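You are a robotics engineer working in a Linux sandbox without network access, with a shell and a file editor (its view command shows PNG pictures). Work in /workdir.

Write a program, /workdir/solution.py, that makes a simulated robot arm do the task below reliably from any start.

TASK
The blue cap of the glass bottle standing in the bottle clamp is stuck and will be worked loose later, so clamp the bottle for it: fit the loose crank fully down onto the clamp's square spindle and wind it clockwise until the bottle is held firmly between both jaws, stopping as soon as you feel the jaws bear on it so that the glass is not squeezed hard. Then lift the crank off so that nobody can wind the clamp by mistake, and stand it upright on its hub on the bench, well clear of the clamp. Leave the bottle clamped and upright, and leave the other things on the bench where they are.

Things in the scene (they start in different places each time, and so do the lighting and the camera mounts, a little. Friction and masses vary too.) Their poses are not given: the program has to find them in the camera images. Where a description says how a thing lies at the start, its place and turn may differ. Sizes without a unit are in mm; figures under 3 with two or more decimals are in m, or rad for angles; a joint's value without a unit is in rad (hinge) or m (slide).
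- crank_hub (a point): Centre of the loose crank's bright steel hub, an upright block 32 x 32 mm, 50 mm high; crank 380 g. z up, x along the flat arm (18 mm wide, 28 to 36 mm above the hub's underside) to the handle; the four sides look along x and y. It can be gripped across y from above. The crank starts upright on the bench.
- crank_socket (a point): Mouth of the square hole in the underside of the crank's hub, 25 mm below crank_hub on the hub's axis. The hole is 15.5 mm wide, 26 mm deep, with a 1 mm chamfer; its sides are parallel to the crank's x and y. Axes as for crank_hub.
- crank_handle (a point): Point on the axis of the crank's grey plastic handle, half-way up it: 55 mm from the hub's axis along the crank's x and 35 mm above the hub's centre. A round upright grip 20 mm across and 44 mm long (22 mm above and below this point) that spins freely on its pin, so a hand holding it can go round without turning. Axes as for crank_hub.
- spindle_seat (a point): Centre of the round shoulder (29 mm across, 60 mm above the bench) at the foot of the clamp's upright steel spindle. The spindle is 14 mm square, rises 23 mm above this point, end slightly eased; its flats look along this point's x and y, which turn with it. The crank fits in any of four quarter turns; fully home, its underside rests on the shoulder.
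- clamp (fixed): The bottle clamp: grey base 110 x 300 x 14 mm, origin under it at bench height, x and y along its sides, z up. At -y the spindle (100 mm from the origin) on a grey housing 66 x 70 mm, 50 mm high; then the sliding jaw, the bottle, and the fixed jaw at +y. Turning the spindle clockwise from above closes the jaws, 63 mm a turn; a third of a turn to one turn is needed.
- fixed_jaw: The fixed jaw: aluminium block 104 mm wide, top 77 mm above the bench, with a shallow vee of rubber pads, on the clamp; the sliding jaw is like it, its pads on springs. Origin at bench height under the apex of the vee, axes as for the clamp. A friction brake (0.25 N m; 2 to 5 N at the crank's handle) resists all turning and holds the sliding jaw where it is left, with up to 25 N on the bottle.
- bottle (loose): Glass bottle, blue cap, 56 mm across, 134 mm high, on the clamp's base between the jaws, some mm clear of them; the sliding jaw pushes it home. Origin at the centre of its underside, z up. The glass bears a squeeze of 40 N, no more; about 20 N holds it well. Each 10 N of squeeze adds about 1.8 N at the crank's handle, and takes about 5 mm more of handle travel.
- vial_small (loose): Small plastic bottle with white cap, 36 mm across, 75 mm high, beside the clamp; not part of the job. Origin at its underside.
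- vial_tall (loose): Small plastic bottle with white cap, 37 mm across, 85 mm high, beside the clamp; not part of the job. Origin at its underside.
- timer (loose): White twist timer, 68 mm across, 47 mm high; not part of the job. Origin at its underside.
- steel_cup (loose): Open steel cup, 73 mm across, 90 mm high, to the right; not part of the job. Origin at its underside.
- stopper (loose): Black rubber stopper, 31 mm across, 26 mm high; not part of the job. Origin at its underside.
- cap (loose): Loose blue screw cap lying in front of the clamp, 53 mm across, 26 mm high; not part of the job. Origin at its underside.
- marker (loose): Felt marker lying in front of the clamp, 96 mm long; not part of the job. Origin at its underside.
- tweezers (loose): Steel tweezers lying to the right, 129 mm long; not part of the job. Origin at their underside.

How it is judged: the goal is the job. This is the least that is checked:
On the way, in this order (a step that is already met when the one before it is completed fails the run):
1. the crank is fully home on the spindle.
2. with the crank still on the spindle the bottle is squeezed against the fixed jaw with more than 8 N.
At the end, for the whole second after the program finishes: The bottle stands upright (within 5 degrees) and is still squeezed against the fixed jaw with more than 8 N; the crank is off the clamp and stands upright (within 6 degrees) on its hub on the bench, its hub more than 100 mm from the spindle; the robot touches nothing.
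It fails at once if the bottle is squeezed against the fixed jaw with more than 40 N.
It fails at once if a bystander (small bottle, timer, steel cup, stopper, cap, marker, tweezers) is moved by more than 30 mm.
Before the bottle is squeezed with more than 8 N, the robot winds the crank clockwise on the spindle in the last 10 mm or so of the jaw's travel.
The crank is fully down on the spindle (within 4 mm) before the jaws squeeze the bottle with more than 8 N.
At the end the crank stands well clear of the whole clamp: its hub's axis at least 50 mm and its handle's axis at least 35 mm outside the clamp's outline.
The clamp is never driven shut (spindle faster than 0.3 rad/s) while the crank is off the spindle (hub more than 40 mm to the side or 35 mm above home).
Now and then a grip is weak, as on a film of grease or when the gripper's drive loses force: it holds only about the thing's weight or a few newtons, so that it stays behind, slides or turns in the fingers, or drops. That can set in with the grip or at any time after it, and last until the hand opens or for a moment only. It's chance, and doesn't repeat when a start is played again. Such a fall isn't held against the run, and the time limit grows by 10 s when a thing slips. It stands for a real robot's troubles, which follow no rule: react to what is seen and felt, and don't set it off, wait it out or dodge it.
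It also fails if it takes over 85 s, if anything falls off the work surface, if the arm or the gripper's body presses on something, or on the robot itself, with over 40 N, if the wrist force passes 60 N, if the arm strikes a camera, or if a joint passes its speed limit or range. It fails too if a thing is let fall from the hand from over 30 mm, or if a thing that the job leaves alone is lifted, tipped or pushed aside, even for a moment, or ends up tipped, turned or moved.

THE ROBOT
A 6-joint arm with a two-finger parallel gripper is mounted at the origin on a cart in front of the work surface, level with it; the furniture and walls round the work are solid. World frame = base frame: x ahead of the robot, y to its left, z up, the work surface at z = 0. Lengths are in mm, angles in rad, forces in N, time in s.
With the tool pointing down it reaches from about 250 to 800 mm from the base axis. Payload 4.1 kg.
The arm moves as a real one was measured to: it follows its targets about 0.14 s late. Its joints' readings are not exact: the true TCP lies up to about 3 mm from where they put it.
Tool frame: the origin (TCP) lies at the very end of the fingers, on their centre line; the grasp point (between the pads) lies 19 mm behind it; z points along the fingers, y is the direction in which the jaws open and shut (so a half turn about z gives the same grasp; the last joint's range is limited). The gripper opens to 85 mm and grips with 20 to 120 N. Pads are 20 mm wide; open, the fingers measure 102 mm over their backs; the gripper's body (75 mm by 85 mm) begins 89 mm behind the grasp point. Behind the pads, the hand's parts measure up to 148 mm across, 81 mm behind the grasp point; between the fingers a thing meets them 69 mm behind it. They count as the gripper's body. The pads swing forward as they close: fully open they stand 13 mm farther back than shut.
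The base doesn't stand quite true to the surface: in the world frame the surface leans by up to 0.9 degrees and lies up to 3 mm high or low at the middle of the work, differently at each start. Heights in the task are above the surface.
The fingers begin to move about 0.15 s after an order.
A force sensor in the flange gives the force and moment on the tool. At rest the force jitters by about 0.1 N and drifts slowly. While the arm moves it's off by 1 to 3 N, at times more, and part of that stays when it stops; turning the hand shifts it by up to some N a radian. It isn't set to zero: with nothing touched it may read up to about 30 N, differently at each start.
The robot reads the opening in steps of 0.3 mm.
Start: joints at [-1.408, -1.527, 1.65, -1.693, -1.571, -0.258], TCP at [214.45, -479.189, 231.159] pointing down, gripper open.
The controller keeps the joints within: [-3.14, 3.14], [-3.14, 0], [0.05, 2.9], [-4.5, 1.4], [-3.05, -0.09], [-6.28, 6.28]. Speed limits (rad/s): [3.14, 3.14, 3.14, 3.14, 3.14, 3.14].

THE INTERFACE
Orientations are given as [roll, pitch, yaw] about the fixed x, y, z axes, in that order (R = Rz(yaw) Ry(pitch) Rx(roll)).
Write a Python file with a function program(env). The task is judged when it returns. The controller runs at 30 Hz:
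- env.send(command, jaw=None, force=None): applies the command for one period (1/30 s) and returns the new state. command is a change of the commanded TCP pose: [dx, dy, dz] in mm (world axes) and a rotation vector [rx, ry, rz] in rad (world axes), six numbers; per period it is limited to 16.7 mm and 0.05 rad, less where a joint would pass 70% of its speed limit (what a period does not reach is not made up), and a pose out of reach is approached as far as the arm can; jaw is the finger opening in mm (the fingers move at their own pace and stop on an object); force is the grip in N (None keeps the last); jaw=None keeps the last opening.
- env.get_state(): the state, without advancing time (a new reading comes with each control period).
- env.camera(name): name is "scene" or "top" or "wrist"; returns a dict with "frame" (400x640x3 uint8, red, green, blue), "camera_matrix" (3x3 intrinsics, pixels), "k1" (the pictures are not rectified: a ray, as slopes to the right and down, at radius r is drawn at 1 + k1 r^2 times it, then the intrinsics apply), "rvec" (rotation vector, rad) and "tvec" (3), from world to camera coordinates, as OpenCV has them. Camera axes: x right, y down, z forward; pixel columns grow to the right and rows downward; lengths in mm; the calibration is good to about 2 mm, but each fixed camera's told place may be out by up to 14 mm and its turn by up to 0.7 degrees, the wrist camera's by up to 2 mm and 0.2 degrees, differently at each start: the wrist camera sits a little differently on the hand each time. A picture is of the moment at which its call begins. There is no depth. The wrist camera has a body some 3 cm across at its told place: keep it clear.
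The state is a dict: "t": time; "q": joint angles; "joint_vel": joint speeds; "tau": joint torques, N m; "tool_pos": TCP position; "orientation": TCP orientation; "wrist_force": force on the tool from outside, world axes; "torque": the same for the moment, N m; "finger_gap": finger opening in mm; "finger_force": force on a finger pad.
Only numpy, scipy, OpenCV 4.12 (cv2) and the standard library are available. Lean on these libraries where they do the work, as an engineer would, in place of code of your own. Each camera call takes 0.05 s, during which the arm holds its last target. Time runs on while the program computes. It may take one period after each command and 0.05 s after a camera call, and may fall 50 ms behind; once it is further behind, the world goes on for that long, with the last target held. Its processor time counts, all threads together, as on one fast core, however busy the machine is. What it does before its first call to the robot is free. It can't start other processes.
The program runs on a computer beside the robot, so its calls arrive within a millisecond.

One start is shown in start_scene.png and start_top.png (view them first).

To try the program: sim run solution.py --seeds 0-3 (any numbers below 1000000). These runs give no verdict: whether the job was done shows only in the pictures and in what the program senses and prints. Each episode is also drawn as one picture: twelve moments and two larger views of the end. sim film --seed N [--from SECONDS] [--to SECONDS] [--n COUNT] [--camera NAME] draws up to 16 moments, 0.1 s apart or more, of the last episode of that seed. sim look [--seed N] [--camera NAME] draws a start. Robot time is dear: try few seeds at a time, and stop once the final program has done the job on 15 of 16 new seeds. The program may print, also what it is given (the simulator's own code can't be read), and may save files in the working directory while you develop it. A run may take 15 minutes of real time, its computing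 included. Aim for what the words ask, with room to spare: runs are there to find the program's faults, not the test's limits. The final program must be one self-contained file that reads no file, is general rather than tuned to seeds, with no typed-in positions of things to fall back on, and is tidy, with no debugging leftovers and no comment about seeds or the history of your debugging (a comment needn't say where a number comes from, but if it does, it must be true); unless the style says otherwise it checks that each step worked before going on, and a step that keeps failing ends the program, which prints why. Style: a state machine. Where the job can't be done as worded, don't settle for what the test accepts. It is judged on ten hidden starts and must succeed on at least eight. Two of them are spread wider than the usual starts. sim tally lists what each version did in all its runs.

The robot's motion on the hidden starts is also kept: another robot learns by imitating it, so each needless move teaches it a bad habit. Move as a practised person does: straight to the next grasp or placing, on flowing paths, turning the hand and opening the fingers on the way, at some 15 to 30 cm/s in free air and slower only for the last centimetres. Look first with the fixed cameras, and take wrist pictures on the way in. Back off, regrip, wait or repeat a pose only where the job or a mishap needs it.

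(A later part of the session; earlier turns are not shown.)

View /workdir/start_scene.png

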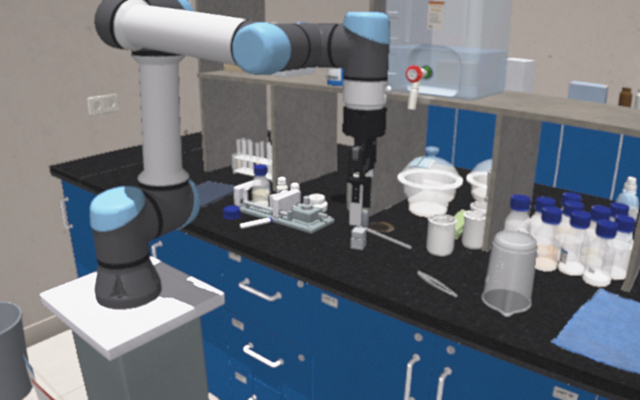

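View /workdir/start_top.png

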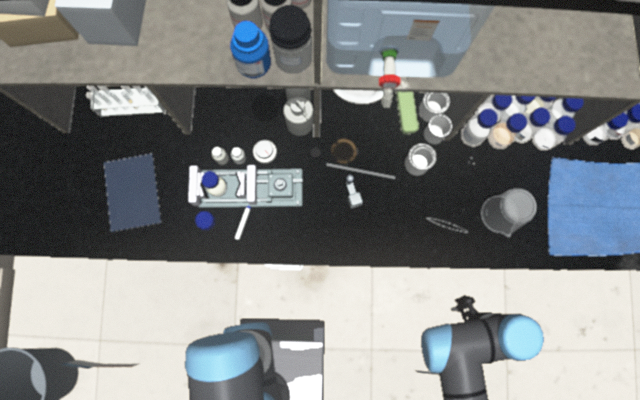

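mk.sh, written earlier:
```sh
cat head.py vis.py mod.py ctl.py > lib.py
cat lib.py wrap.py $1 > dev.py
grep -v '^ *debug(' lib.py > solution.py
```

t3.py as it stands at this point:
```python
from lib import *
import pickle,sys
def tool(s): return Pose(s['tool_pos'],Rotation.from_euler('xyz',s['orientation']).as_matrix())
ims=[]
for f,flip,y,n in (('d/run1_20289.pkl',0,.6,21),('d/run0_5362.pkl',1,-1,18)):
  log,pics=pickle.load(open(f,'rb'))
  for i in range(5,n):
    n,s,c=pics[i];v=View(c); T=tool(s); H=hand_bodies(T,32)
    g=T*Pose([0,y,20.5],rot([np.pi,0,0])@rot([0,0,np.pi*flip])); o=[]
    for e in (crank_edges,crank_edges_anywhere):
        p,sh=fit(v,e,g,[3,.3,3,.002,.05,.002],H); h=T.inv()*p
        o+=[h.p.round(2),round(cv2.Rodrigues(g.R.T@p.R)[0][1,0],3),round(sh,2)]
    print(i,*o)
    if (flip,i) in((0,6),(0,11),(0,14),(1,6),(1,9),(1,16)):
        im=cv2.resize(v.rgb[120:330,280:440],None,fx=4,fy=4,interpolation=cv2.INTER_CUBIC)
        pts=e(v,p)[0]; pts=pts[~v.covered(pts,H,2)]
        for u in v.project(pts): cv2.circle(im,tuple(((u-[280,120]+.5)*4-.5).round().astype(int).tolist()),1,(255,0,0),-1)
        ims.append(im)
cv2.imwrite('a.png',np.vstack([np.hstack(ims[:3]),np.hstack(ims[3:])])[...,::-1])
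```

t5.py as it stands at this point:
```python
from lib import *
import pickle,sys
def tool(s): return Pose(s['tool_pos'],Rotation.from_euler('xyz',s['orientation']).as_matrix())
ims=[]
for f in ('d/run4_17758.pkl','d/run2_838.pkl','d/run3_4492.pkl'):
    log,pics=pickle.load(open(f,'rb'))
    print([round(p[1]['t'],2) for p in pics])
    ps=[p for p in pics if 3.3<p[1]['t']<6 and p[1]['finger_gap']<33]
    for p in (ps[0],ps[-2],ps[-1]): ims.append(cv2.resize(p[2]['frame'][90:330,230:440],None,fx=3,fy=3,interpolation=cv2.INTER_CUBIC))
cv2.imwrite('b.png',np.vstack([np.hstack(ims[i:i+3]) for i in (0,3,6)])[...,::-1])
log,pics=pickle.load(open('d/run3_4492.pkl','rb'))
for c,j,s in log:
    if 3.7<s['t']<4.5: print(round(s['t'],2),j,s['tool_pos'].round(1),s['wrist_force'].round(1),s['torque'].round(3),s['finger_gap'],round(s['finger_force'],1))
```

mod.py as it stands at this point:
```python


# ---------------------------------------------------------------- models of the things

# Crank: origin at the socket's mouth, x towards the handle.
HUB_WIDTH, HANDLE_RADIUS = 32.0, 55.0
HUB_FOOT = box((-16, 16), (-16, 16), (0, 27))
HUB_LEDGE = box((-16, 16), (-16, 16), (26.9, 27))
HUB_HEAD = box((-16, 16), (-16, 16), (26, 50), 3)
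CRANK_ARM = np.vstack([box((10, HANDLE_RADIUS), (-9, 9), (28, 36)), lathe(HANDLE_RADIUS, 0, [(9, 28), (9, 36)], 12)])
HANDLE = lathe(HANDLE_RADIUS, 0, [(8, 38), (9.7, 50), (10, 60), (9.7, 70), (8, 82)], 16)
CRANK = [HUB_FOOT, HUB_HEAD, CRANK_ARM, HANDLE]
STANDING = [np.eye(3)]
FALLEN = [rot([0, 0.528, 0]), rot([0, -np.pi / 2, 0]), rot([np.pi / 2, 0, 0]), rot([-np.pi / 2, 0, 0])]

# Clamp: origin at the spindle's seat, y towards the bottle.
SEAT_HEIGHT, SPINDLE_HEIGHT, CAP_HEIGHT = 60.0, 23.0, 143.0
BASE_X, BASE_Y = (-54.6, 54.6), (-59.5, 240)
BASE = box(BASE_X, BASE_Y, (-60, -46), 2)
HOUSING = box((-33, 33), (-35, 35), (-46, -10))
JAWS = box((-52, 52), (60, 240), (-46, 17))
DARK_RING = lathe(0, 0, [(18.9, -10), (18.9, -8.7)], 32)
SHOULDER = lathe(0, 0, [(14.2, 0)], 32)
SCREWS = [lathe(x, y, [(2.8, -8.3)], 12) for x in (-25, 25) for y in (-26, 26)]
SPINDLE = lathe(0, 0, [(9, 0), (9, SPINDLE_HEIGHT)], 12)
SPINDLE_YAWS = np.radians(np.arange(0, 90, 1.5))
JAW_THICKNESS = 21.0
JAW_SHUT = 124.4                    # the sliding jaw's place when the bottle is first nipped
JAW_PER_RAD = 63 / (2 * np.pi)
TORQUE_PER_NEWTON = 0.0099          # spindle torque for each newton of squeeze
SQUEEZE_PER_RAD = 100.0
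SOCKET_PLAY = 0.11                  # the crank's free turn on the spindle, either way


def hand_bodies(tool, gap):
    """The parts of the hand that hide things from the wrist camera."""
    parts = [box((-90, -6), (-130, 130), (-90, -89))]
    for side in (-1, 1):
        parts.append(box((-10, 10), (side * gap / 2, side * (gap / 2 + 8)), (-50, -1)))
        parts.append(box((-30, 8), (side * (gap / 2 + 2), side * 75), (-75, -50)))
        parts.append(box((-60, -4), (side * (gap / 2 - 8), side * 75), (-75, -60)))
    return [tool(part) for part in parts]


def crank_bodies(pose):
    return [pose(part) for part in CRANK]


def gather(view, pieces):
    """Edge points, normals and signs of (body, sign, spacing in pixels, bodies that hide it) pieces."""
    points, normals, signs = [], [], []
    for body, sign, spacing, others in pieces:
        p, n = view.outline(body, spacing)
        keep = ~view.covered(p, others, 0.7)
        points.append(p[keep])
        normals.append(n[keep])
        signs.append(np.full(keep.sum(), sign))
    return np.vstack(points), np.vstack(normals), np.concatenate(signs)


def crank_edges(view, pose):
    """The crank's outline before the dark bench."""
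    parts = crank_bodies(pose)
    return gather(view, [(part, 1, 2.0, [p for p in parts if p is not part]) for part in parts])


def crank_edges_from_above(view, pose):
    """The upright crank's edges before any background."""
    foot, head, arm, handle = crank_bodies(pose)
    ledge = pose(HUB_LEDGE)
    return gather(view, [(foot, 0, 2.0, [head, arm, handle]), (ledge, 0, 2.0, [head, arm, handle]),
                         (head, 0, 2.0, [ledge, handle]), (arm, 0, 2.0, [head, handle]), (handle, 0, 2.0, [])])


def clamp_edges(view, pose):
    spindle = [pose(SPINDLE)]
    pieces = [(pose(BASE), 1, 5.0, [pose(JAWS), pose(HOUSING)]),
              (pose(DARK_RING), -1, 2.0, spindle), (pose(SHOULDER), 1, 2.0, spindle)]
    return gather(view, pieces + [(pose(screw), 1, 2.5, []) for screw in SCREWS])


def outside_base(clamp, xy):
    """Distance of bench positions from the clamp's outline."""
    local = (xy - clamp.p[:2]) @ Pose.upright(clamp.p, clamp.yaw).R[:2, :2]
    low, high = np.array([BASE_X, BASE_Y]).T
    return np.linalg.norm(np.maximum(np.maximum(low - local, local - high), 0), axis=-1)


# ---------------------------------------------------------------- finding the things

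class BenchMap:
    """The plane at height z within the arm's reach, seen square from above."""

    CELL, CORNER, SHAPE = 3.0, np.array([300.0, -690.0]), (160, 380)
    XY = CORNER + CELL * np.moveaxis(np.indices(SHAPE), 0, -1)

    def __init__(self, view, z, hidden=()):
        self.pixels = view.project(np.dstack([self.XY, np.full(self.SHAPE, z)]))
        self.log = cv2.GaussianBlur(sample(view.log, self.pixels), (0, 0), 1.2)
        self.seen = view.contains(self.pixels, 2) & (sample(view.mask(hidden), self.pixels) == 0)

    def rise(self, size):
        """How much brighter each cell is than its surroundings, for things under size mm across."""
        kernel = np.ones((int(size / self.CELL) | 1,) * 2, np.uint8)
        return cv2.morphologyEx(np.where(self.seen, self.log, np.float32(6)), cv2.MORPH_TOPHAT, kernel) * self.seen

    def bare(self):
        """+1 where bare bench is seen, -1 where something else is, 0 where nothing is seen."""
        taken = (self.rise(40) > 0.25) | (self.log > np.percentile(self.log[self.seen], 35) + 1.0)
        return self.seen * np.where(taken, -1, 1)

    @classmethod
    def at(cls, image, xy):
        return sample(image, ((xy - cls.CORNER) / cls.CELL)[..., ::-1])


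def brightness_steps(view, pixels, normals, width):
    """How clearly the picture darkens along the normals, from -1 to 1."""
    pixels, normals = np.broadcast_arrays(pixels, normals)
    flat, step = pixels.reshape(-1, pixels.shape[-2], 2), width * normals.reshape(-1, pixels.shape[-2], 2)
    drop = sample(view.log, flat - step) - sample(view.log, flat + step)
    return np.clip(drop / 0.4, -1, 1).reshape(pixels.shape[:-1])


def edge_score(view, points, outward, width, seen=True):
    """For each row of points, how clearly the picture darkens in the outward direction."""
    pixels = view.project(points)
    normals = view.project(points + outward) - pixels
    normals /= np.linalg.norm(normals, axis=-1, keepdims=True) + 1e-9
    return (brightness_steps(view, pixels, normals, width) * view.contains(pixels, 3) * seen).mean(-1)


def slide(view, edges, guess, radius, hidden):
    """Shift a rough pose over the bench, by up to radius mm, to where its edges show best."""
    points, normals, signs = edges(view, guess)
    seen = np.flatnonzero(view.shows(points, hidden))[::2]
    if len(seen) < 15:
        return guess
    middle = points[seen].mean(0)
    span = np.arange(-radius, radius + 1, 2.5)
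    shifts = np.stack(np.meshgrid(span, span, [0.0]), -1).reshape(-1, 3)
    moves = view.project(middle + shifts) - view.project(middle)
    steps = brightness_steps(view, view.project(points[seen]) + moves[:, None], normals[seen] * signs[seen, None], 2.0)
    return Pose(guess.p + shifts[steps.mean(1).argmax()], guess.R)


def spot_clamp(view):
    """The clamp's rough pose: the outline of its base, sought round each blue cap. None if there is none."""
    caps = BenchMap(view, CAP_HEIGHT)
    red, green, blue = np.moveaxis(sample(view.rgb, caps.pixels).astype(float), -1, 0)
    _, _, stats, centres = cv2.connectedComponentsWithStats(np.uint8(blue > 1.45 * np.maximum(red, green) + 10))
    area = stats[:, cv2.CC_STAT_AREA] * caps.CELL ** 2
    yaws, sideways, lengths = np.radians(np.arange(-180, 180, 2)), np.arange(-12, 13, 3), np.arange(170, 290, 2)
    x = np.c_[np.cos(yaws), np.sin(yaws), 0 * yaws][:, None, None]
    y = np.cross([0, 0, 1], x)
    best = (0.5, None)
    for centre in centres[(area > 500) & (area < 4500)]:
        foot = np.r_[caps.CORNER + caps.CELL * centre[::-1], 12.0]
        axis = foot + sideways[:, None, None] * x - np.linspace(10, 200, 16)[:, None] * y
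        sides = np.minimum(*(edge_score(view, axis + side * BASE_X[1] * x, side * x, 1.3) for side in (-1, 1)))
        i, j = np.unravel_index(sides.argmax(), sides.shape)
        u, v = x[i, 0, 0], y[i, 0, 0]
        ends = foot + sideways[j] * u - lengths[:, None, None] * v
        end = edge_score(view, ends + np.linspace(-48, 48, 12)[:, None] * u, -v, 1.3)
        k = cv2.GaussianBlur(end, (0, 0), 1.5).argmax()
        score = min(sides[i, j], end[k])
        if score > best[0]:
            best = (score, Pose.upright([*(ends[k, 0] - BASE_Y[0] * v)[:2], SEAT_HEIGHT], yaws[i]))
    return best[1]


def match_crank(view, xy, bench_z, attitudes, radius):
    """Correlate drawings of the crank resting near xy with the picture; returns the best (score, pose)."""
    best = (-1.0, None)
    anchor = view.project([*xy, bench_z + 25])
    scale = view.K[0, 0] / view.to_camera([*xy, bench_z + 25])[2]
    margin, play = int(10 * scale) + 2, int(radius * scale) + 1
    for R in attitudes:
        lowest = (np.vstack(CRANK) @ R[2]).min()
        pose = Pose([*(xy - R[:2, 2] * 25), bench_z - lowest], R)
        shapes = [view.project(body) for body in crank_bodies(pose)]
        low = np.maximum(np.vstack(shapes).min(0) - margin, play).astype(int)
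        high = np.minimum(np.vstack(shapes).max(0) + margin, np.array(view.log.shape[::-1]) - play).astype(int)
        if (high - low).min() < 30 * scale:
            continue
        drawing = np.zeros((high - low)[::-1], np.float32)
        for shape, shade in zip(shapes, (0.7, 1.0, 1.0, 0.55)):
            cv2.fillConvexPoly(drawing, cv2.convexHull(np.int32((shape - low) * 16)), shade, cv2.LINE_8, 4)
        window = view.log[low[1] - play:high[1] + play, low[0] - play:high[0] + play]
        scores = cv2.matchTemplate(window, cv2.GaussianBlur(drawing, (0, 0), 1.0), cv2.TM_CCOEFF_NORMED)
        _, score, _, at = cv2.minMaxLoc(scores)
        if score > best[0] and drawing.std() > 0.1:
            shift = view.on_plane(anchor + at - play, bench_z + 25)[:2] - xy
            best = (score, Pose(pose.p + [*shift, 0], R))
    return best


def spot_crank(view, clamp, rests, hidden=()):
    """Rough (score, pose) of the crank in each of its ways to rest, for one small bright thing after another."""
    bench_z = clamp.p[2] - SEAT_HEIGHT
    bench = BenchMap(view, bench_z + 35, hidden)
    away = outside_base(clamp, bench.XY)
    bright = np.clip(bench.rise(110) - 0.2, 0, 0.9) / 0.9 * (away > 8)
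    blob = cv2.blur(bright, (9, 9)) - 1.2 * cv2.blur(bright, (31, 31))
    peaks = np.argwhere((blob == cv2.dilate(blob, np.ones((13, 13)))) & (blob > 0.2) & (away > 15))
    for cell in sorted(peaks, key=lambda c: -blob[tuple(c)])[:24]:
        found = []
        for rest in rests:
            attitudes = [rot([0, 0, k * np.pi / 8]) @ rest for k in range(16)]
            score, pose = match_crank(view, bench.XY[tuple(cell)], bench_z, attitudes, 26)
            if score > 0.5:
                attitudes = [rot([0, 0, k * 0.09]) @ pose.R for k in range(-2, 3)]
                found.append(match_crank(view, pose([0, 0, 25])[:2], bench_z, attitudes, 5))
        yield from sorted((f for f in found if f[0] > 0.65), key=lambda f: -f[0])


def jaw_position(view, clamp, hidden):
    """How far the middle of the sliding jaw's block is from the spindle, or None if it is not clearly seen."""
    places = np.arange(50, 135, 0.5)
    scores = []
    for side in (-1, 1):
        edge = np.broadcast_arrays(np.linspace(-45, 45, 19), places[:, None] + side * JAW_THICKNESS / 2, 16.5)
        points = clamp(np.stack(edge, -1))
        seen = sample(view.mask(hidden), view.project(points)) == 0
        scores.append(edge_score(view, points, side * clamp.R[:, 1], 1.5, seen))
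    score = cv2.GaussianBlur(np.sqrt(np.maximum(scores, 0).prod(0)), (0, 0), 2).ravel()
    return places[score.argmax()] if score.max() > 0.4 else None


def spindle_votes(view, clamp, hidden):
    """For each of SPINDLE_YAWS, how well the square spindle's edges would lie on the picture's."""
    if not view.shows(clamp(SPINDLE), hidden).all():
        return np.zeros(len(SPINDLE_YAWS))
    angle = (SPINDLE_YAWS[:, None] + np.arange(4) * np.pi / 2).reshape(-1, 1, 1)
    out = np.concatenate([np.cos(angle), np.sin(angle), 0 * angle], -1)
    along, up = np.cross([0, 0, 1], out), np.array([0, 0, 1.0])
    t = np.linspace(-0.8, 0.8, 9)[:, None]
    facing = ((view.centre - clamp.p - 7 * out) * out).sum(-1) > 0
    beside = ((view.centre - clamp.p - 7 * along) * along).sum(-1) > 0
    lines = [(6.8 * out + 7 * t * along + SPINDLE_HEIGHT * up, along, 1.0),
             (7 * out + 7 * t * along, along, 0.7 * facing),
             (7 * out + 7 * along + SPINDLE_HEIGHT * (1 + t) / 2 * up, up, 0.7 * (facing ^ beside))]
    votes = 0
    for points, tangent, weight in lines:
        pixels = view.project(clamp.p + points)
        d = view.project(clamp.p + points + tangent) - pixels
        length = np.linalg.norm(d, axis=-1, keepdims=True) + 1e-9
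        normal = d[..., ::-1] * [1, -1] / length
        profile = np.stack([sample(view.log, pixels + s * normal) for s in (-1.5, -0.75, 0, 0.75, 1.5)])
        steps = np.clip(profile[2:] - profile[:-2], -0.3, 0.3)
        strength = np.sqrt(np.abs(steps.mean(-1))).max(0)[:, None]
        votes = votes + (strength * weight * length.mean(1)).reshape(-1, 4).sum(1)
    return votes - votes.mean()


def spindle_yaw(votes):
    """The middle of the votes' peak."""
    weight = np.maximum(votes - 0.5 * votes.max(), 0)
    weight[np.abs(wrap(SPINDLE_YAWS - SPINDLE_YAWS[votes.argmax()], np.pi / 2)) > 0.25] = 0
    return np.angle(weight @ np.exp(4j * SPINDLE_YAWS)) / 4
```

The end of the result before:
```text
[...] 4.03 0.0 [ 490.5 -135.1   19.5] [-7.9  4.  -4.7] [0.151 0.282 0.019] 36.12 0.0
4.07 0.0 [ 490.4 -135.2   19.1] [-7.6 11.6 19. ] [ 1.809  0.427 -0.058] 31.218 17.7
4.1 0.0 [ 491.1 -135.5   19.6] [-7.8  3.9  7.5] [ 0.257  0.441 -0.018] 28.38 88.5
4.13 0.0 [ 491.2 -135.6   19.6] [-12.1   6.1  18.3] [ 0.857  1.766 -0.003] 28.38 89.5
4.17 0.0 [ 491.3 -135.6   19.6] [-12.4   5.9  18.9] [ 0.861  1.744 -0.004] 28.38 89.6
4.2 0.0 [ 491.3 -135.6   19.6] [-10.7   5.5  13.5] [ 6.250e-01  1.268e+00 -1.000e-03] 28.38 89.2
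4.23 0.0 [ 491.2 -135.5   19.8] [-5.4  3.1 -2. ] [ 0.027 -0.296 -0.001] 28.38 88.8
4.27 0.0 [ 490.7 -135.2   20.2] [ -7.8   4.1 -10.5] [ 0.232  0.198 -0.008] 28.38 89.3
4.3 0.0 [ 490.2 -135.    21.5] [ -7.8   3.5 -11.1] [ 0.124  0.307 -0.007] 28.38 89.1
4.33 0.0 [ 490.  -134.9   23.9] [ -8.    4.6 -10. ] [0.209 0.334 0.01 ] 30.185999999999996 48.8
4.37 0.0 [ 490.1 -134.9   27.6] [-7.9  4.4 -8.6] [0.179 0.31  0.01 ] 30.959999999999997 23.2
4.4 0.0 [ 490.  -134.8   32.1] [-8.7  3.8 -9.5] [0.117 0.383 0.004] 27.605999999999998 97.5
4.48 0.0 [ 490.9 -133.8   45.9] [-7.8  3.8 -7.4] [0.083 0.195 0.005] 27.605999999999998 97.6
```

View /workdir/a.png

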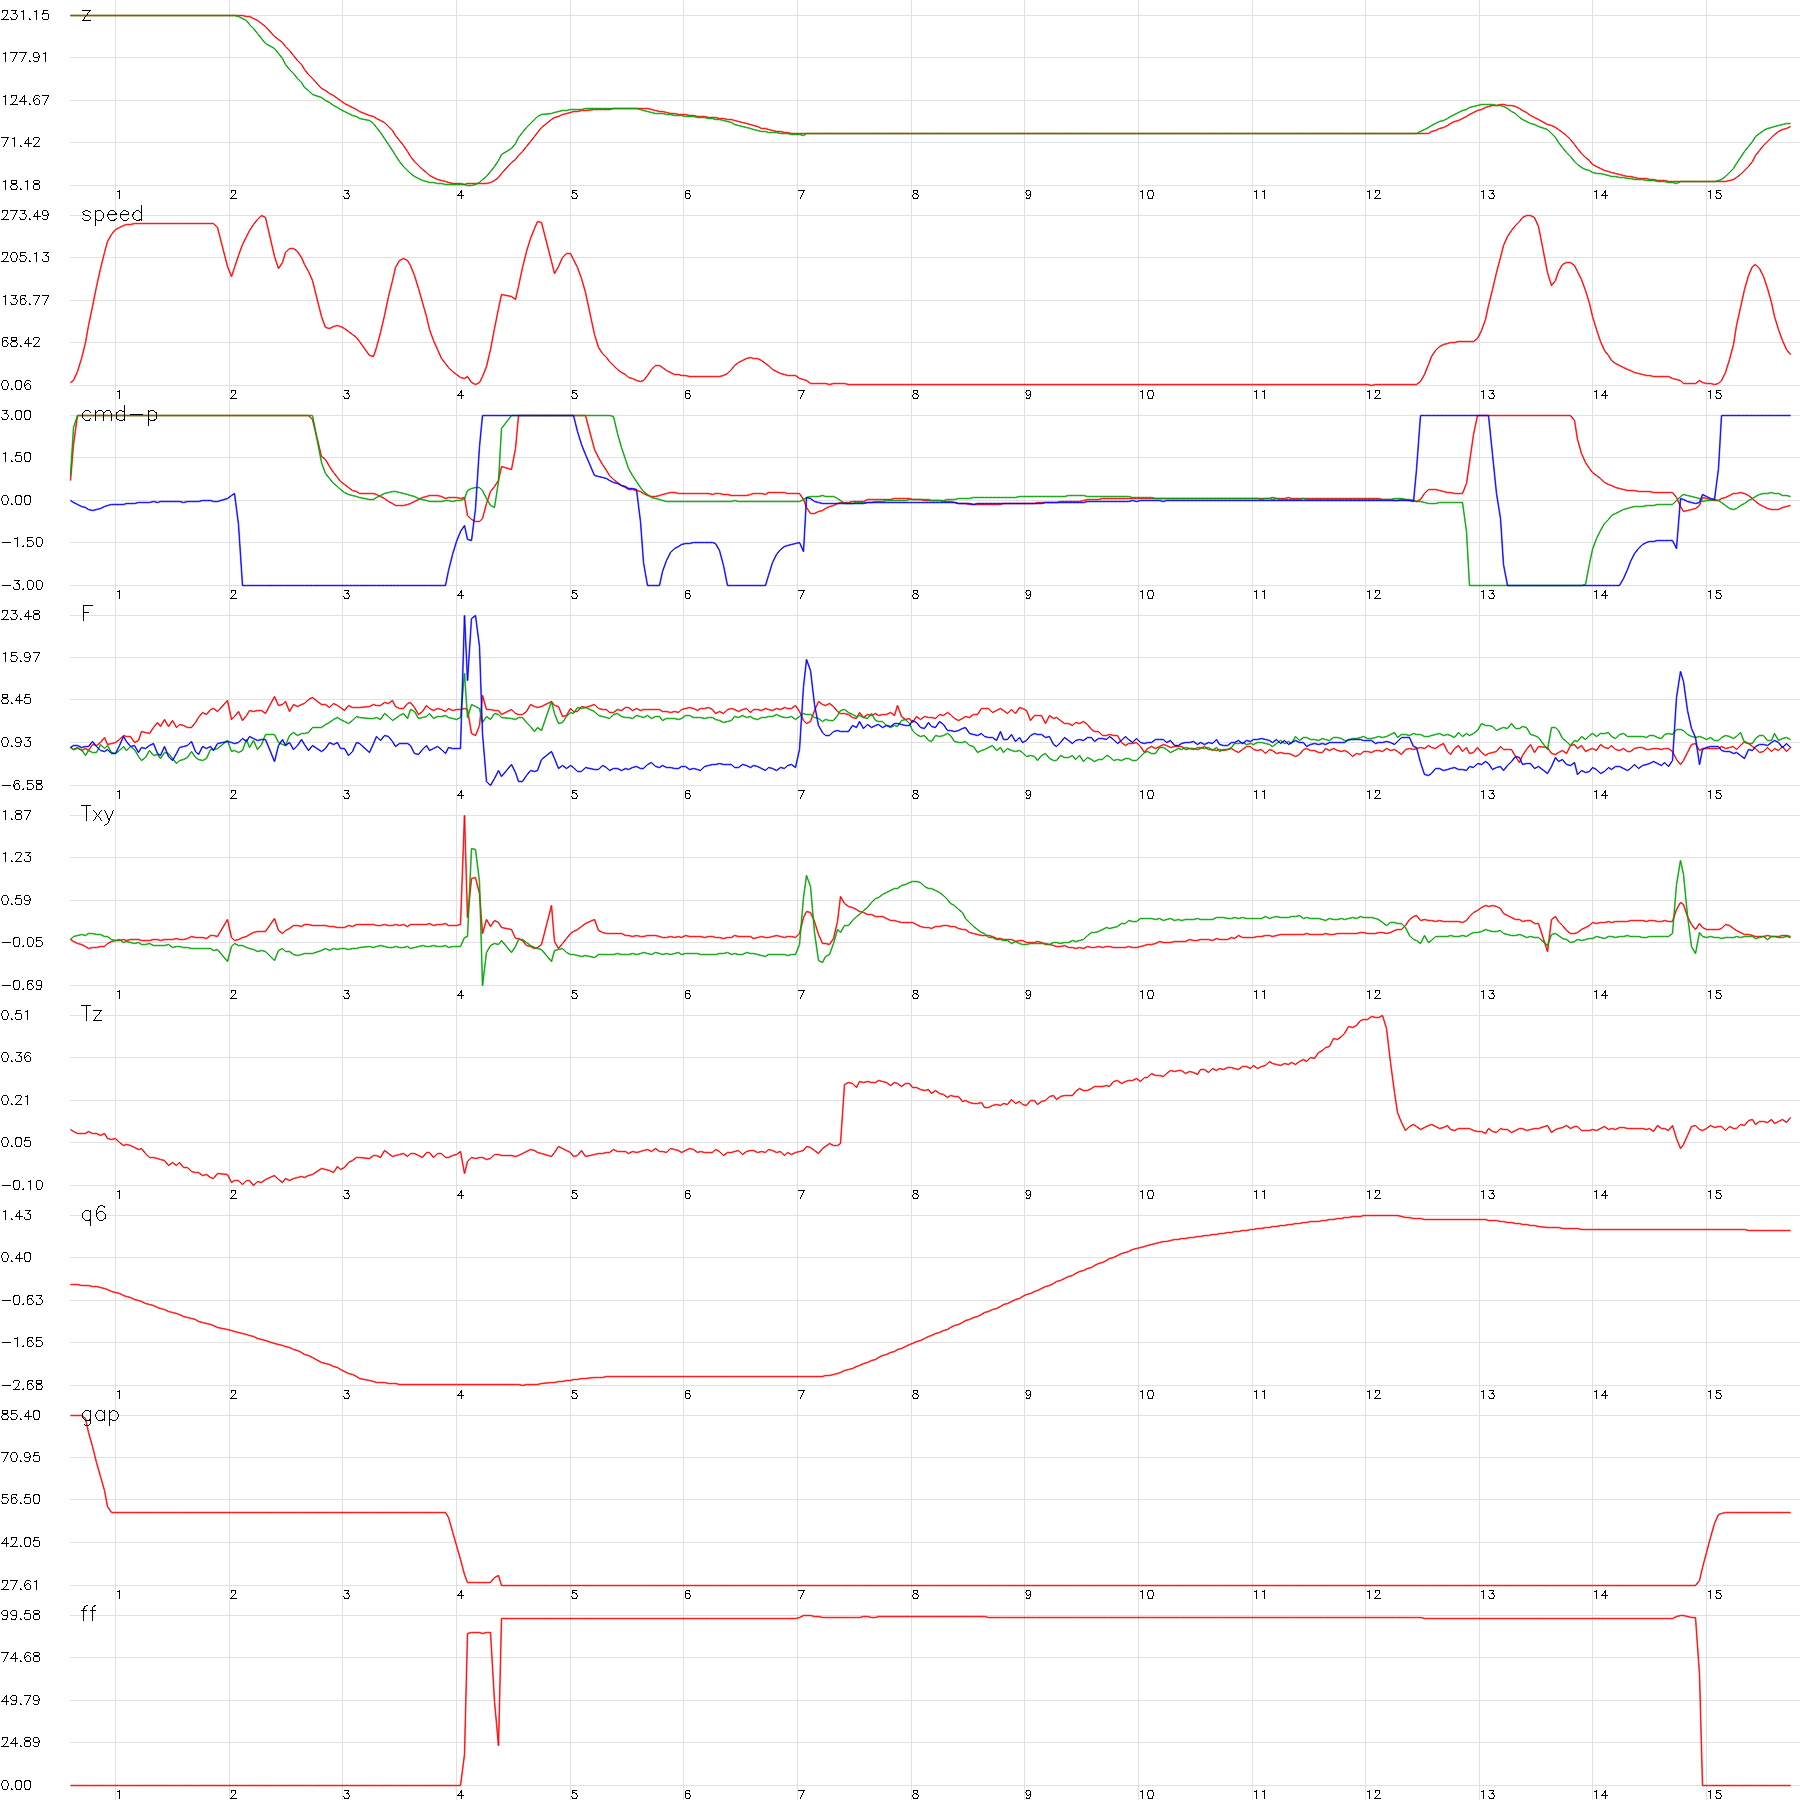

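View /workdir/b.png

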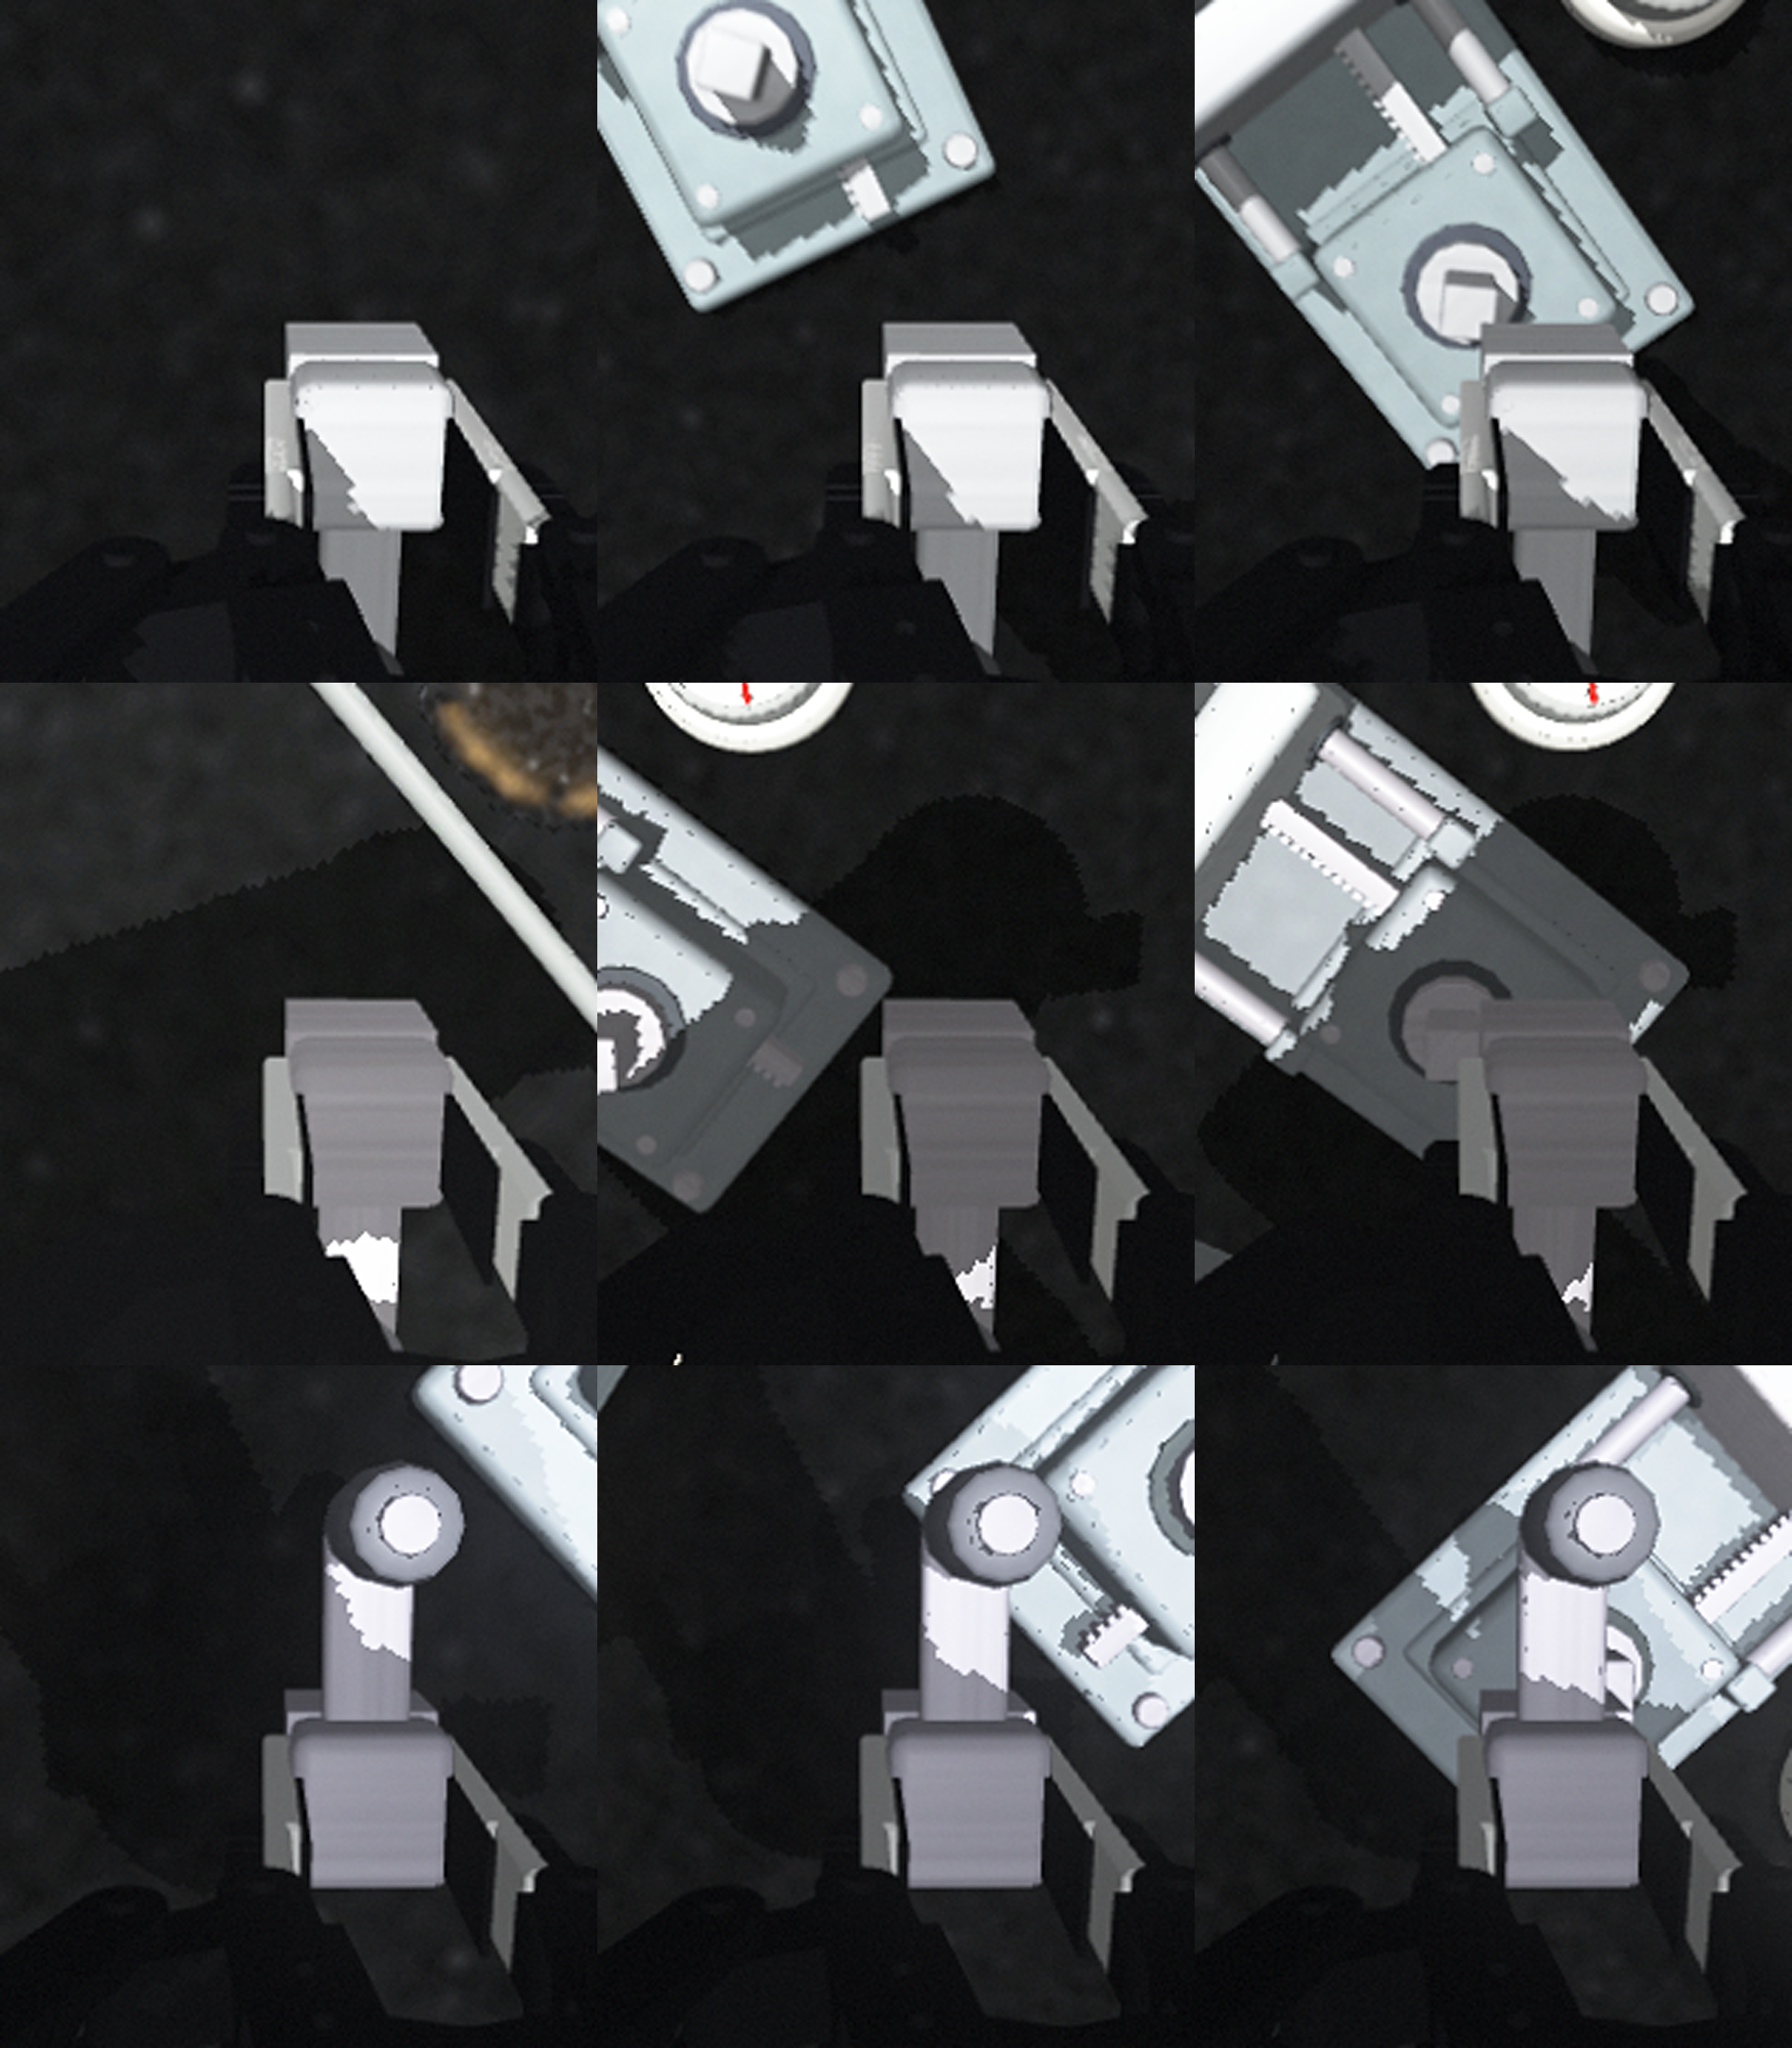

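```bash
cd /workdir; sed -i 's/(ledge, 0, 2.0/(ledge, 1, 2.0/' mod.py; sh mk.sh; cat > t6.py <<'E'
from lib import *
import pickle,sys
def tool(s): return Pose(s['tool_pos'],Rotation.from_euler('xyz',s['orientation']).as_matrix())
def truth(log):
    S=[l[2] for l in log]; t=np.array([s['t'] for s in S]); P=np.array([s['tool_pos'] for s in S]); yaw=np.unwrap([s['orientation'][2] for s in S]); Tz=np.array([s['torque'][2] for s in S]); F=np.array([s['wrist_force'] for s in S])
    w=np.array([l[0][5] for l in log]); g=np.array([s['finger_gap'] for s in S])
    i0=np.flatnonzero((w<-0.01)&(g<33)&(P[:,2]<95)&(P[:,2]>70)&(np.abs(np.gradient(P[:,2]))<0.05)&(np.convolve(w<-.004,np.ones(30),'full')[29:]>29))[0]-4
    ih=np.flatnonzero(P[:i0,2]>P[i0,2]+26)[-1]
    m=(np.arange(len(t))>i0)&(yaw[ih]-yaw>.3)&(yaw[ih]-yaw<2.5)&(P[:,2]<95)&(P[:,2]>70)&(t<t[i0]+7)
    z=P[:,0]+1j*P[:,1]; A=np.c_[np.ones(m.sum()),np.exp(1j*yaw[m])]; c=np.linalg.lstsq(A,z[m],rcond=None)[0]
    e=(z[ih]-(c[0]+c[1]*np.exp(1j*yaw[ih])))
    k=i0+np.argmax(Tz[i0:]>Tz[ih]+.12)
    print('aim error world',np.round(e,2),'tool',np.round(np.conj(e/np.exp(1j*yaw[ih])),2),'ecc',np.round(c[1],2),'takeup %.3f'%(yaw[ih]-yaw[k]),'yaw %.2f'%yaw[ih],'seat tcp z %.1f'%P[i0+10,2])
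    return t[ih],c
if __name__=='__main__':
  for f,flip,cl in (('d/run1_20289.pkl',0,([518.6,-84.6,64.6],-.138)),('d/run4_17758.pkl',1,([542,-27,60.5],-.21)),('d/run2_838.pkl',1,([494,-28,58],-.225)),('d/run3_4492.pkl',0,([521,-9,62],-.21))):
    log,pics=pickle.load(open(f,'rb')); th,c=truth(log); h0=None
    for n,s,cam in pics:
        if s['t']>th or s['finger_gap']>33: continue
        v=View(cam);T=tool(s);H=hand_bodies(T,32); g=T*Pose([0,0,20.5],rot([np.pi,0,0])@rot([0,0,np.pi*flip])); o=[]
        for e in (crank_edges,crank_edges_from_above):
            p,sh=fit(v,e,g,[3,2,3,.002,.05,.002],H); h=T.inv()*p; o+=[h.p.round(2),round(cv2.Rodrigues(g.R.T@p.R)[0][1,0],3),round(sh,2)]
        q,s2=fit(v,clamp_edges,Pose.upright(*cl),[3,3,2,.008,.008,.05],H+crank_bodies(p),fewest=80)
        tcp=c[0]+c[1]*np.exp(1j*T.yaw)
        tr=Pose([tcp.real,tcp.imag,q.p[2]+20],T.R).inv()(q.p)
        print('  ',round(s['t'],2),*o,'| clamp',q.p.round(2),q.R[:2,2].round(3),round(s2,2),'at',(T.inv()*q).p.round(),'=> true held xy',tr[:2].round(2))
E
python3 t6.py
```

```text
aim error world (0.14+0.17j) tool (0.21-0.05j) ecc (-1.78-0.1j) takeup 0.139 yaw 0.64 seat tcp z 84.1
   3.23 [ 0.36  0.63 19.35] -0.008 0.9 [ 0.53  0.53 19.34] -0.012 0.83 | clamp [518.96 -84.2   64.7 ] [ 0.001 -0.   ] 0.71 at [ 178. -147.  -43.] => true held xy [0.94 0.57]
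   3.64 [ 0.29  0.71 19.44] -0.006 0.89 [ 0.45  0.62 19.4 ] -0.01 0.81 | clamp [519.06 -84.14  64.69] [ 0. -0.] 0.7 at [ 179. -138.  -11.] => true held xy [1.05 0.62]
   3.86 [ 0.26  0.73 19.47] -0.006 0.88 [ 0.46  0.6  19.4 ] -0.01 0.83 | clamp [519.12 -84.42  64.28] [-0.    -0.002] 0.93 at [ 167. -111.   25.] => true held xy [0.89 0.82]
   4.08 [ 0.28  0.74 19.49] -0.006 0.88 [ 0.41  0.65 19.43] -0.01 0.8 | clamp [519.11 -84.56  64.18] [-0.001 -0.009] 0.94 at [137. -85.  52.] => true held xy [0.77 0.89]
   4.29 [ 0.28  0.77 19.55] -0.006 0.89 [ 0.42  0.67 19.46] -0.01 0.79 | clamp [518.85 -84.72  64.55] [-0.002 -0.006] 0.91 at [101. -62.  63.] => true held xy [0.46 0.86]
   4.51 [-0.07  0.96 20.1 ] -0.004 0.6 [ 0.64  0.44 19.28] -0.013 0.79 | clamp [518.62 -84.58  64.47] [-0.002 -0.006] 0.92 at [ 64. -39.  66.] => true held xy [0.37 0.6 ]
   5.53 [-1.18  1.59 20.79] 0.015 0.62 [ 1.22  0.37 18.86] -0.022 0.64 | clamp [518.32 -84.47  64.12] [-0.001 -0.005] 0.86 at [ 0.  0. 53.] => true held xy [0.19 0.34]
aim error world (0.8+0.37j) tool (0.87+0.18j) ecc (-1.22-0.15j) takeup 0.135 yaw 0.64 seat tcp z 83.5
   3.46 [-1.52  0.29 23.45] 0.01 0.92 [-1.86  0.69 25.37] 0.026 0.88 | clamp [543.   -27.22  60.29] [ 0.    -0.001] 0.66 at [ 183. -119.  -27.] => true held xy [0.65 1.27]
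   3.74 [-1.58  0.35 23.73] 0.01 0.92 [-1.91  0.71 25.55] 0.025 0.88 | clamp [543.11 -27.24  60.81] [-0.    -0.001] 0.86 at [ 167. -109.   15.] => true held xy [0.71 1.33]
   4.03 [-1.44  0.26 23.27] 0.009 0.92 [-1.88  0.73 25.5 ] 0.025 0.87 | clamp [542.48 -27.01  60.63] [-0.008 -0.009] 0.86 at [122. -80.  36.] => true held xy [0.51 0.69]
   4.28 [-1.5   0.35 23.63] 0.011 0.91 [-1.87  0.7  25.39] 0.025 0.88 | clamp [542.3  -27.21  60.63] [-0.007 -0.007] 0.88 at [ 77. -52.  47.] => true held xy [0.25 0.67]
   4.62 [-0.35 -0.19 21.14] 0.009 0.54 [-1.96  0.68 25.3 ] 0.023 0.86 | clamp [541.29 -27.21  60.49] [-0.005 -0.003] 0.96 at [ 16. -18.  54.] => true held xy [-0.33  0.18]
aim error world (0.28-0.76j) tool (-0.07+0.8j) ecc (-1.38+0.13j) takeup 0.169 yaw 0.44 seat tcp z 81.1
   3.65 [ 0.16  0.31 23.47] 0.019 0.94 [ 0.22  0.27 23.28] 0.018 0.6 | clamp [494.18 -27.99  58.49] [-0.009 -0.002] 0.87 at [  50. -214.  -24.] => true held xy [ 1.18 -0.03]
   3.9 [ 0.15  0.33 23.61] 0.019 0.94 [ 0.15  0.26 23.4 ] 0.017 0.62 | clamp [493.82 -27.53  57.74] [-0.011 -0.004] 0.83 at [  26. -202.   12.] => true held xy [ 1.11 -0.61]
   4.18 [ 0.17  0.3  23.56] 0.019 0.95 [ 0.11  0.3  23.61] 0.019 0.61 | clamp [494.25 -28.15  58.68] [-0.006  0.002] 0.89 at [  -0. -150.   33.] => true held xy [1.14 0.18]
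   4.47 [ 0.19  0.34 23.56] 0.02 0.94 [ 0.15  0.38 23.75] 0.022 0.59 | clamp [493.88 -28.16  57.9 ] [-0.008  0.001] 0.93 at [ -0. -90.  47.] => true held xy [0.8  0.02]
   4.82 [ 0.64 -0.28 21.37] 0.006 0.44 [ 0.3   0.14 23.06] 0.019 0.36 | clamp [494.37 -28.21  58.86] [-0.011 -0.   ] 0.86 at [  1. -22.  51.] => true held xy [1.21 0.28]
aim error world (-0.37-0.22j) tool (0.03-0.43j) ecc (-0.66+0.03j) takeup 0.134 yaw 2.17 seat tcp z 82.3
   4.4 [-1.26  0.52 20.57] 0.061 0.88 [-1.21  0.39 20.57] 0.059 0.86 | clamp [521.09  -9.33  61.9 ] [0.006 0.002] 0.77 at [ 89.  94. -30.] => true held xy [-0.27  1.01]
   4.75 [-1.93  0.94 24.11] 0.035 0.6 [-1.44  0.66 21.23] 0.057 0.68 | clamp [521.02  -9.1   61.6 ] [ 0.005 -0.002] 0.9 at [64. 72. 31.] => true held xy [-0.81  1.04]
   5.13 [ 0.14  1.45 25.65] -0.032 0.46 [-1.18  0.42 20.9 ] 0.054 0.65 | clamp [520.33  -9.31  61.99] [ 0.003 -0.001] 0.96 at [12. 17. 51.] => true held xy [-1.01  0.35]
```

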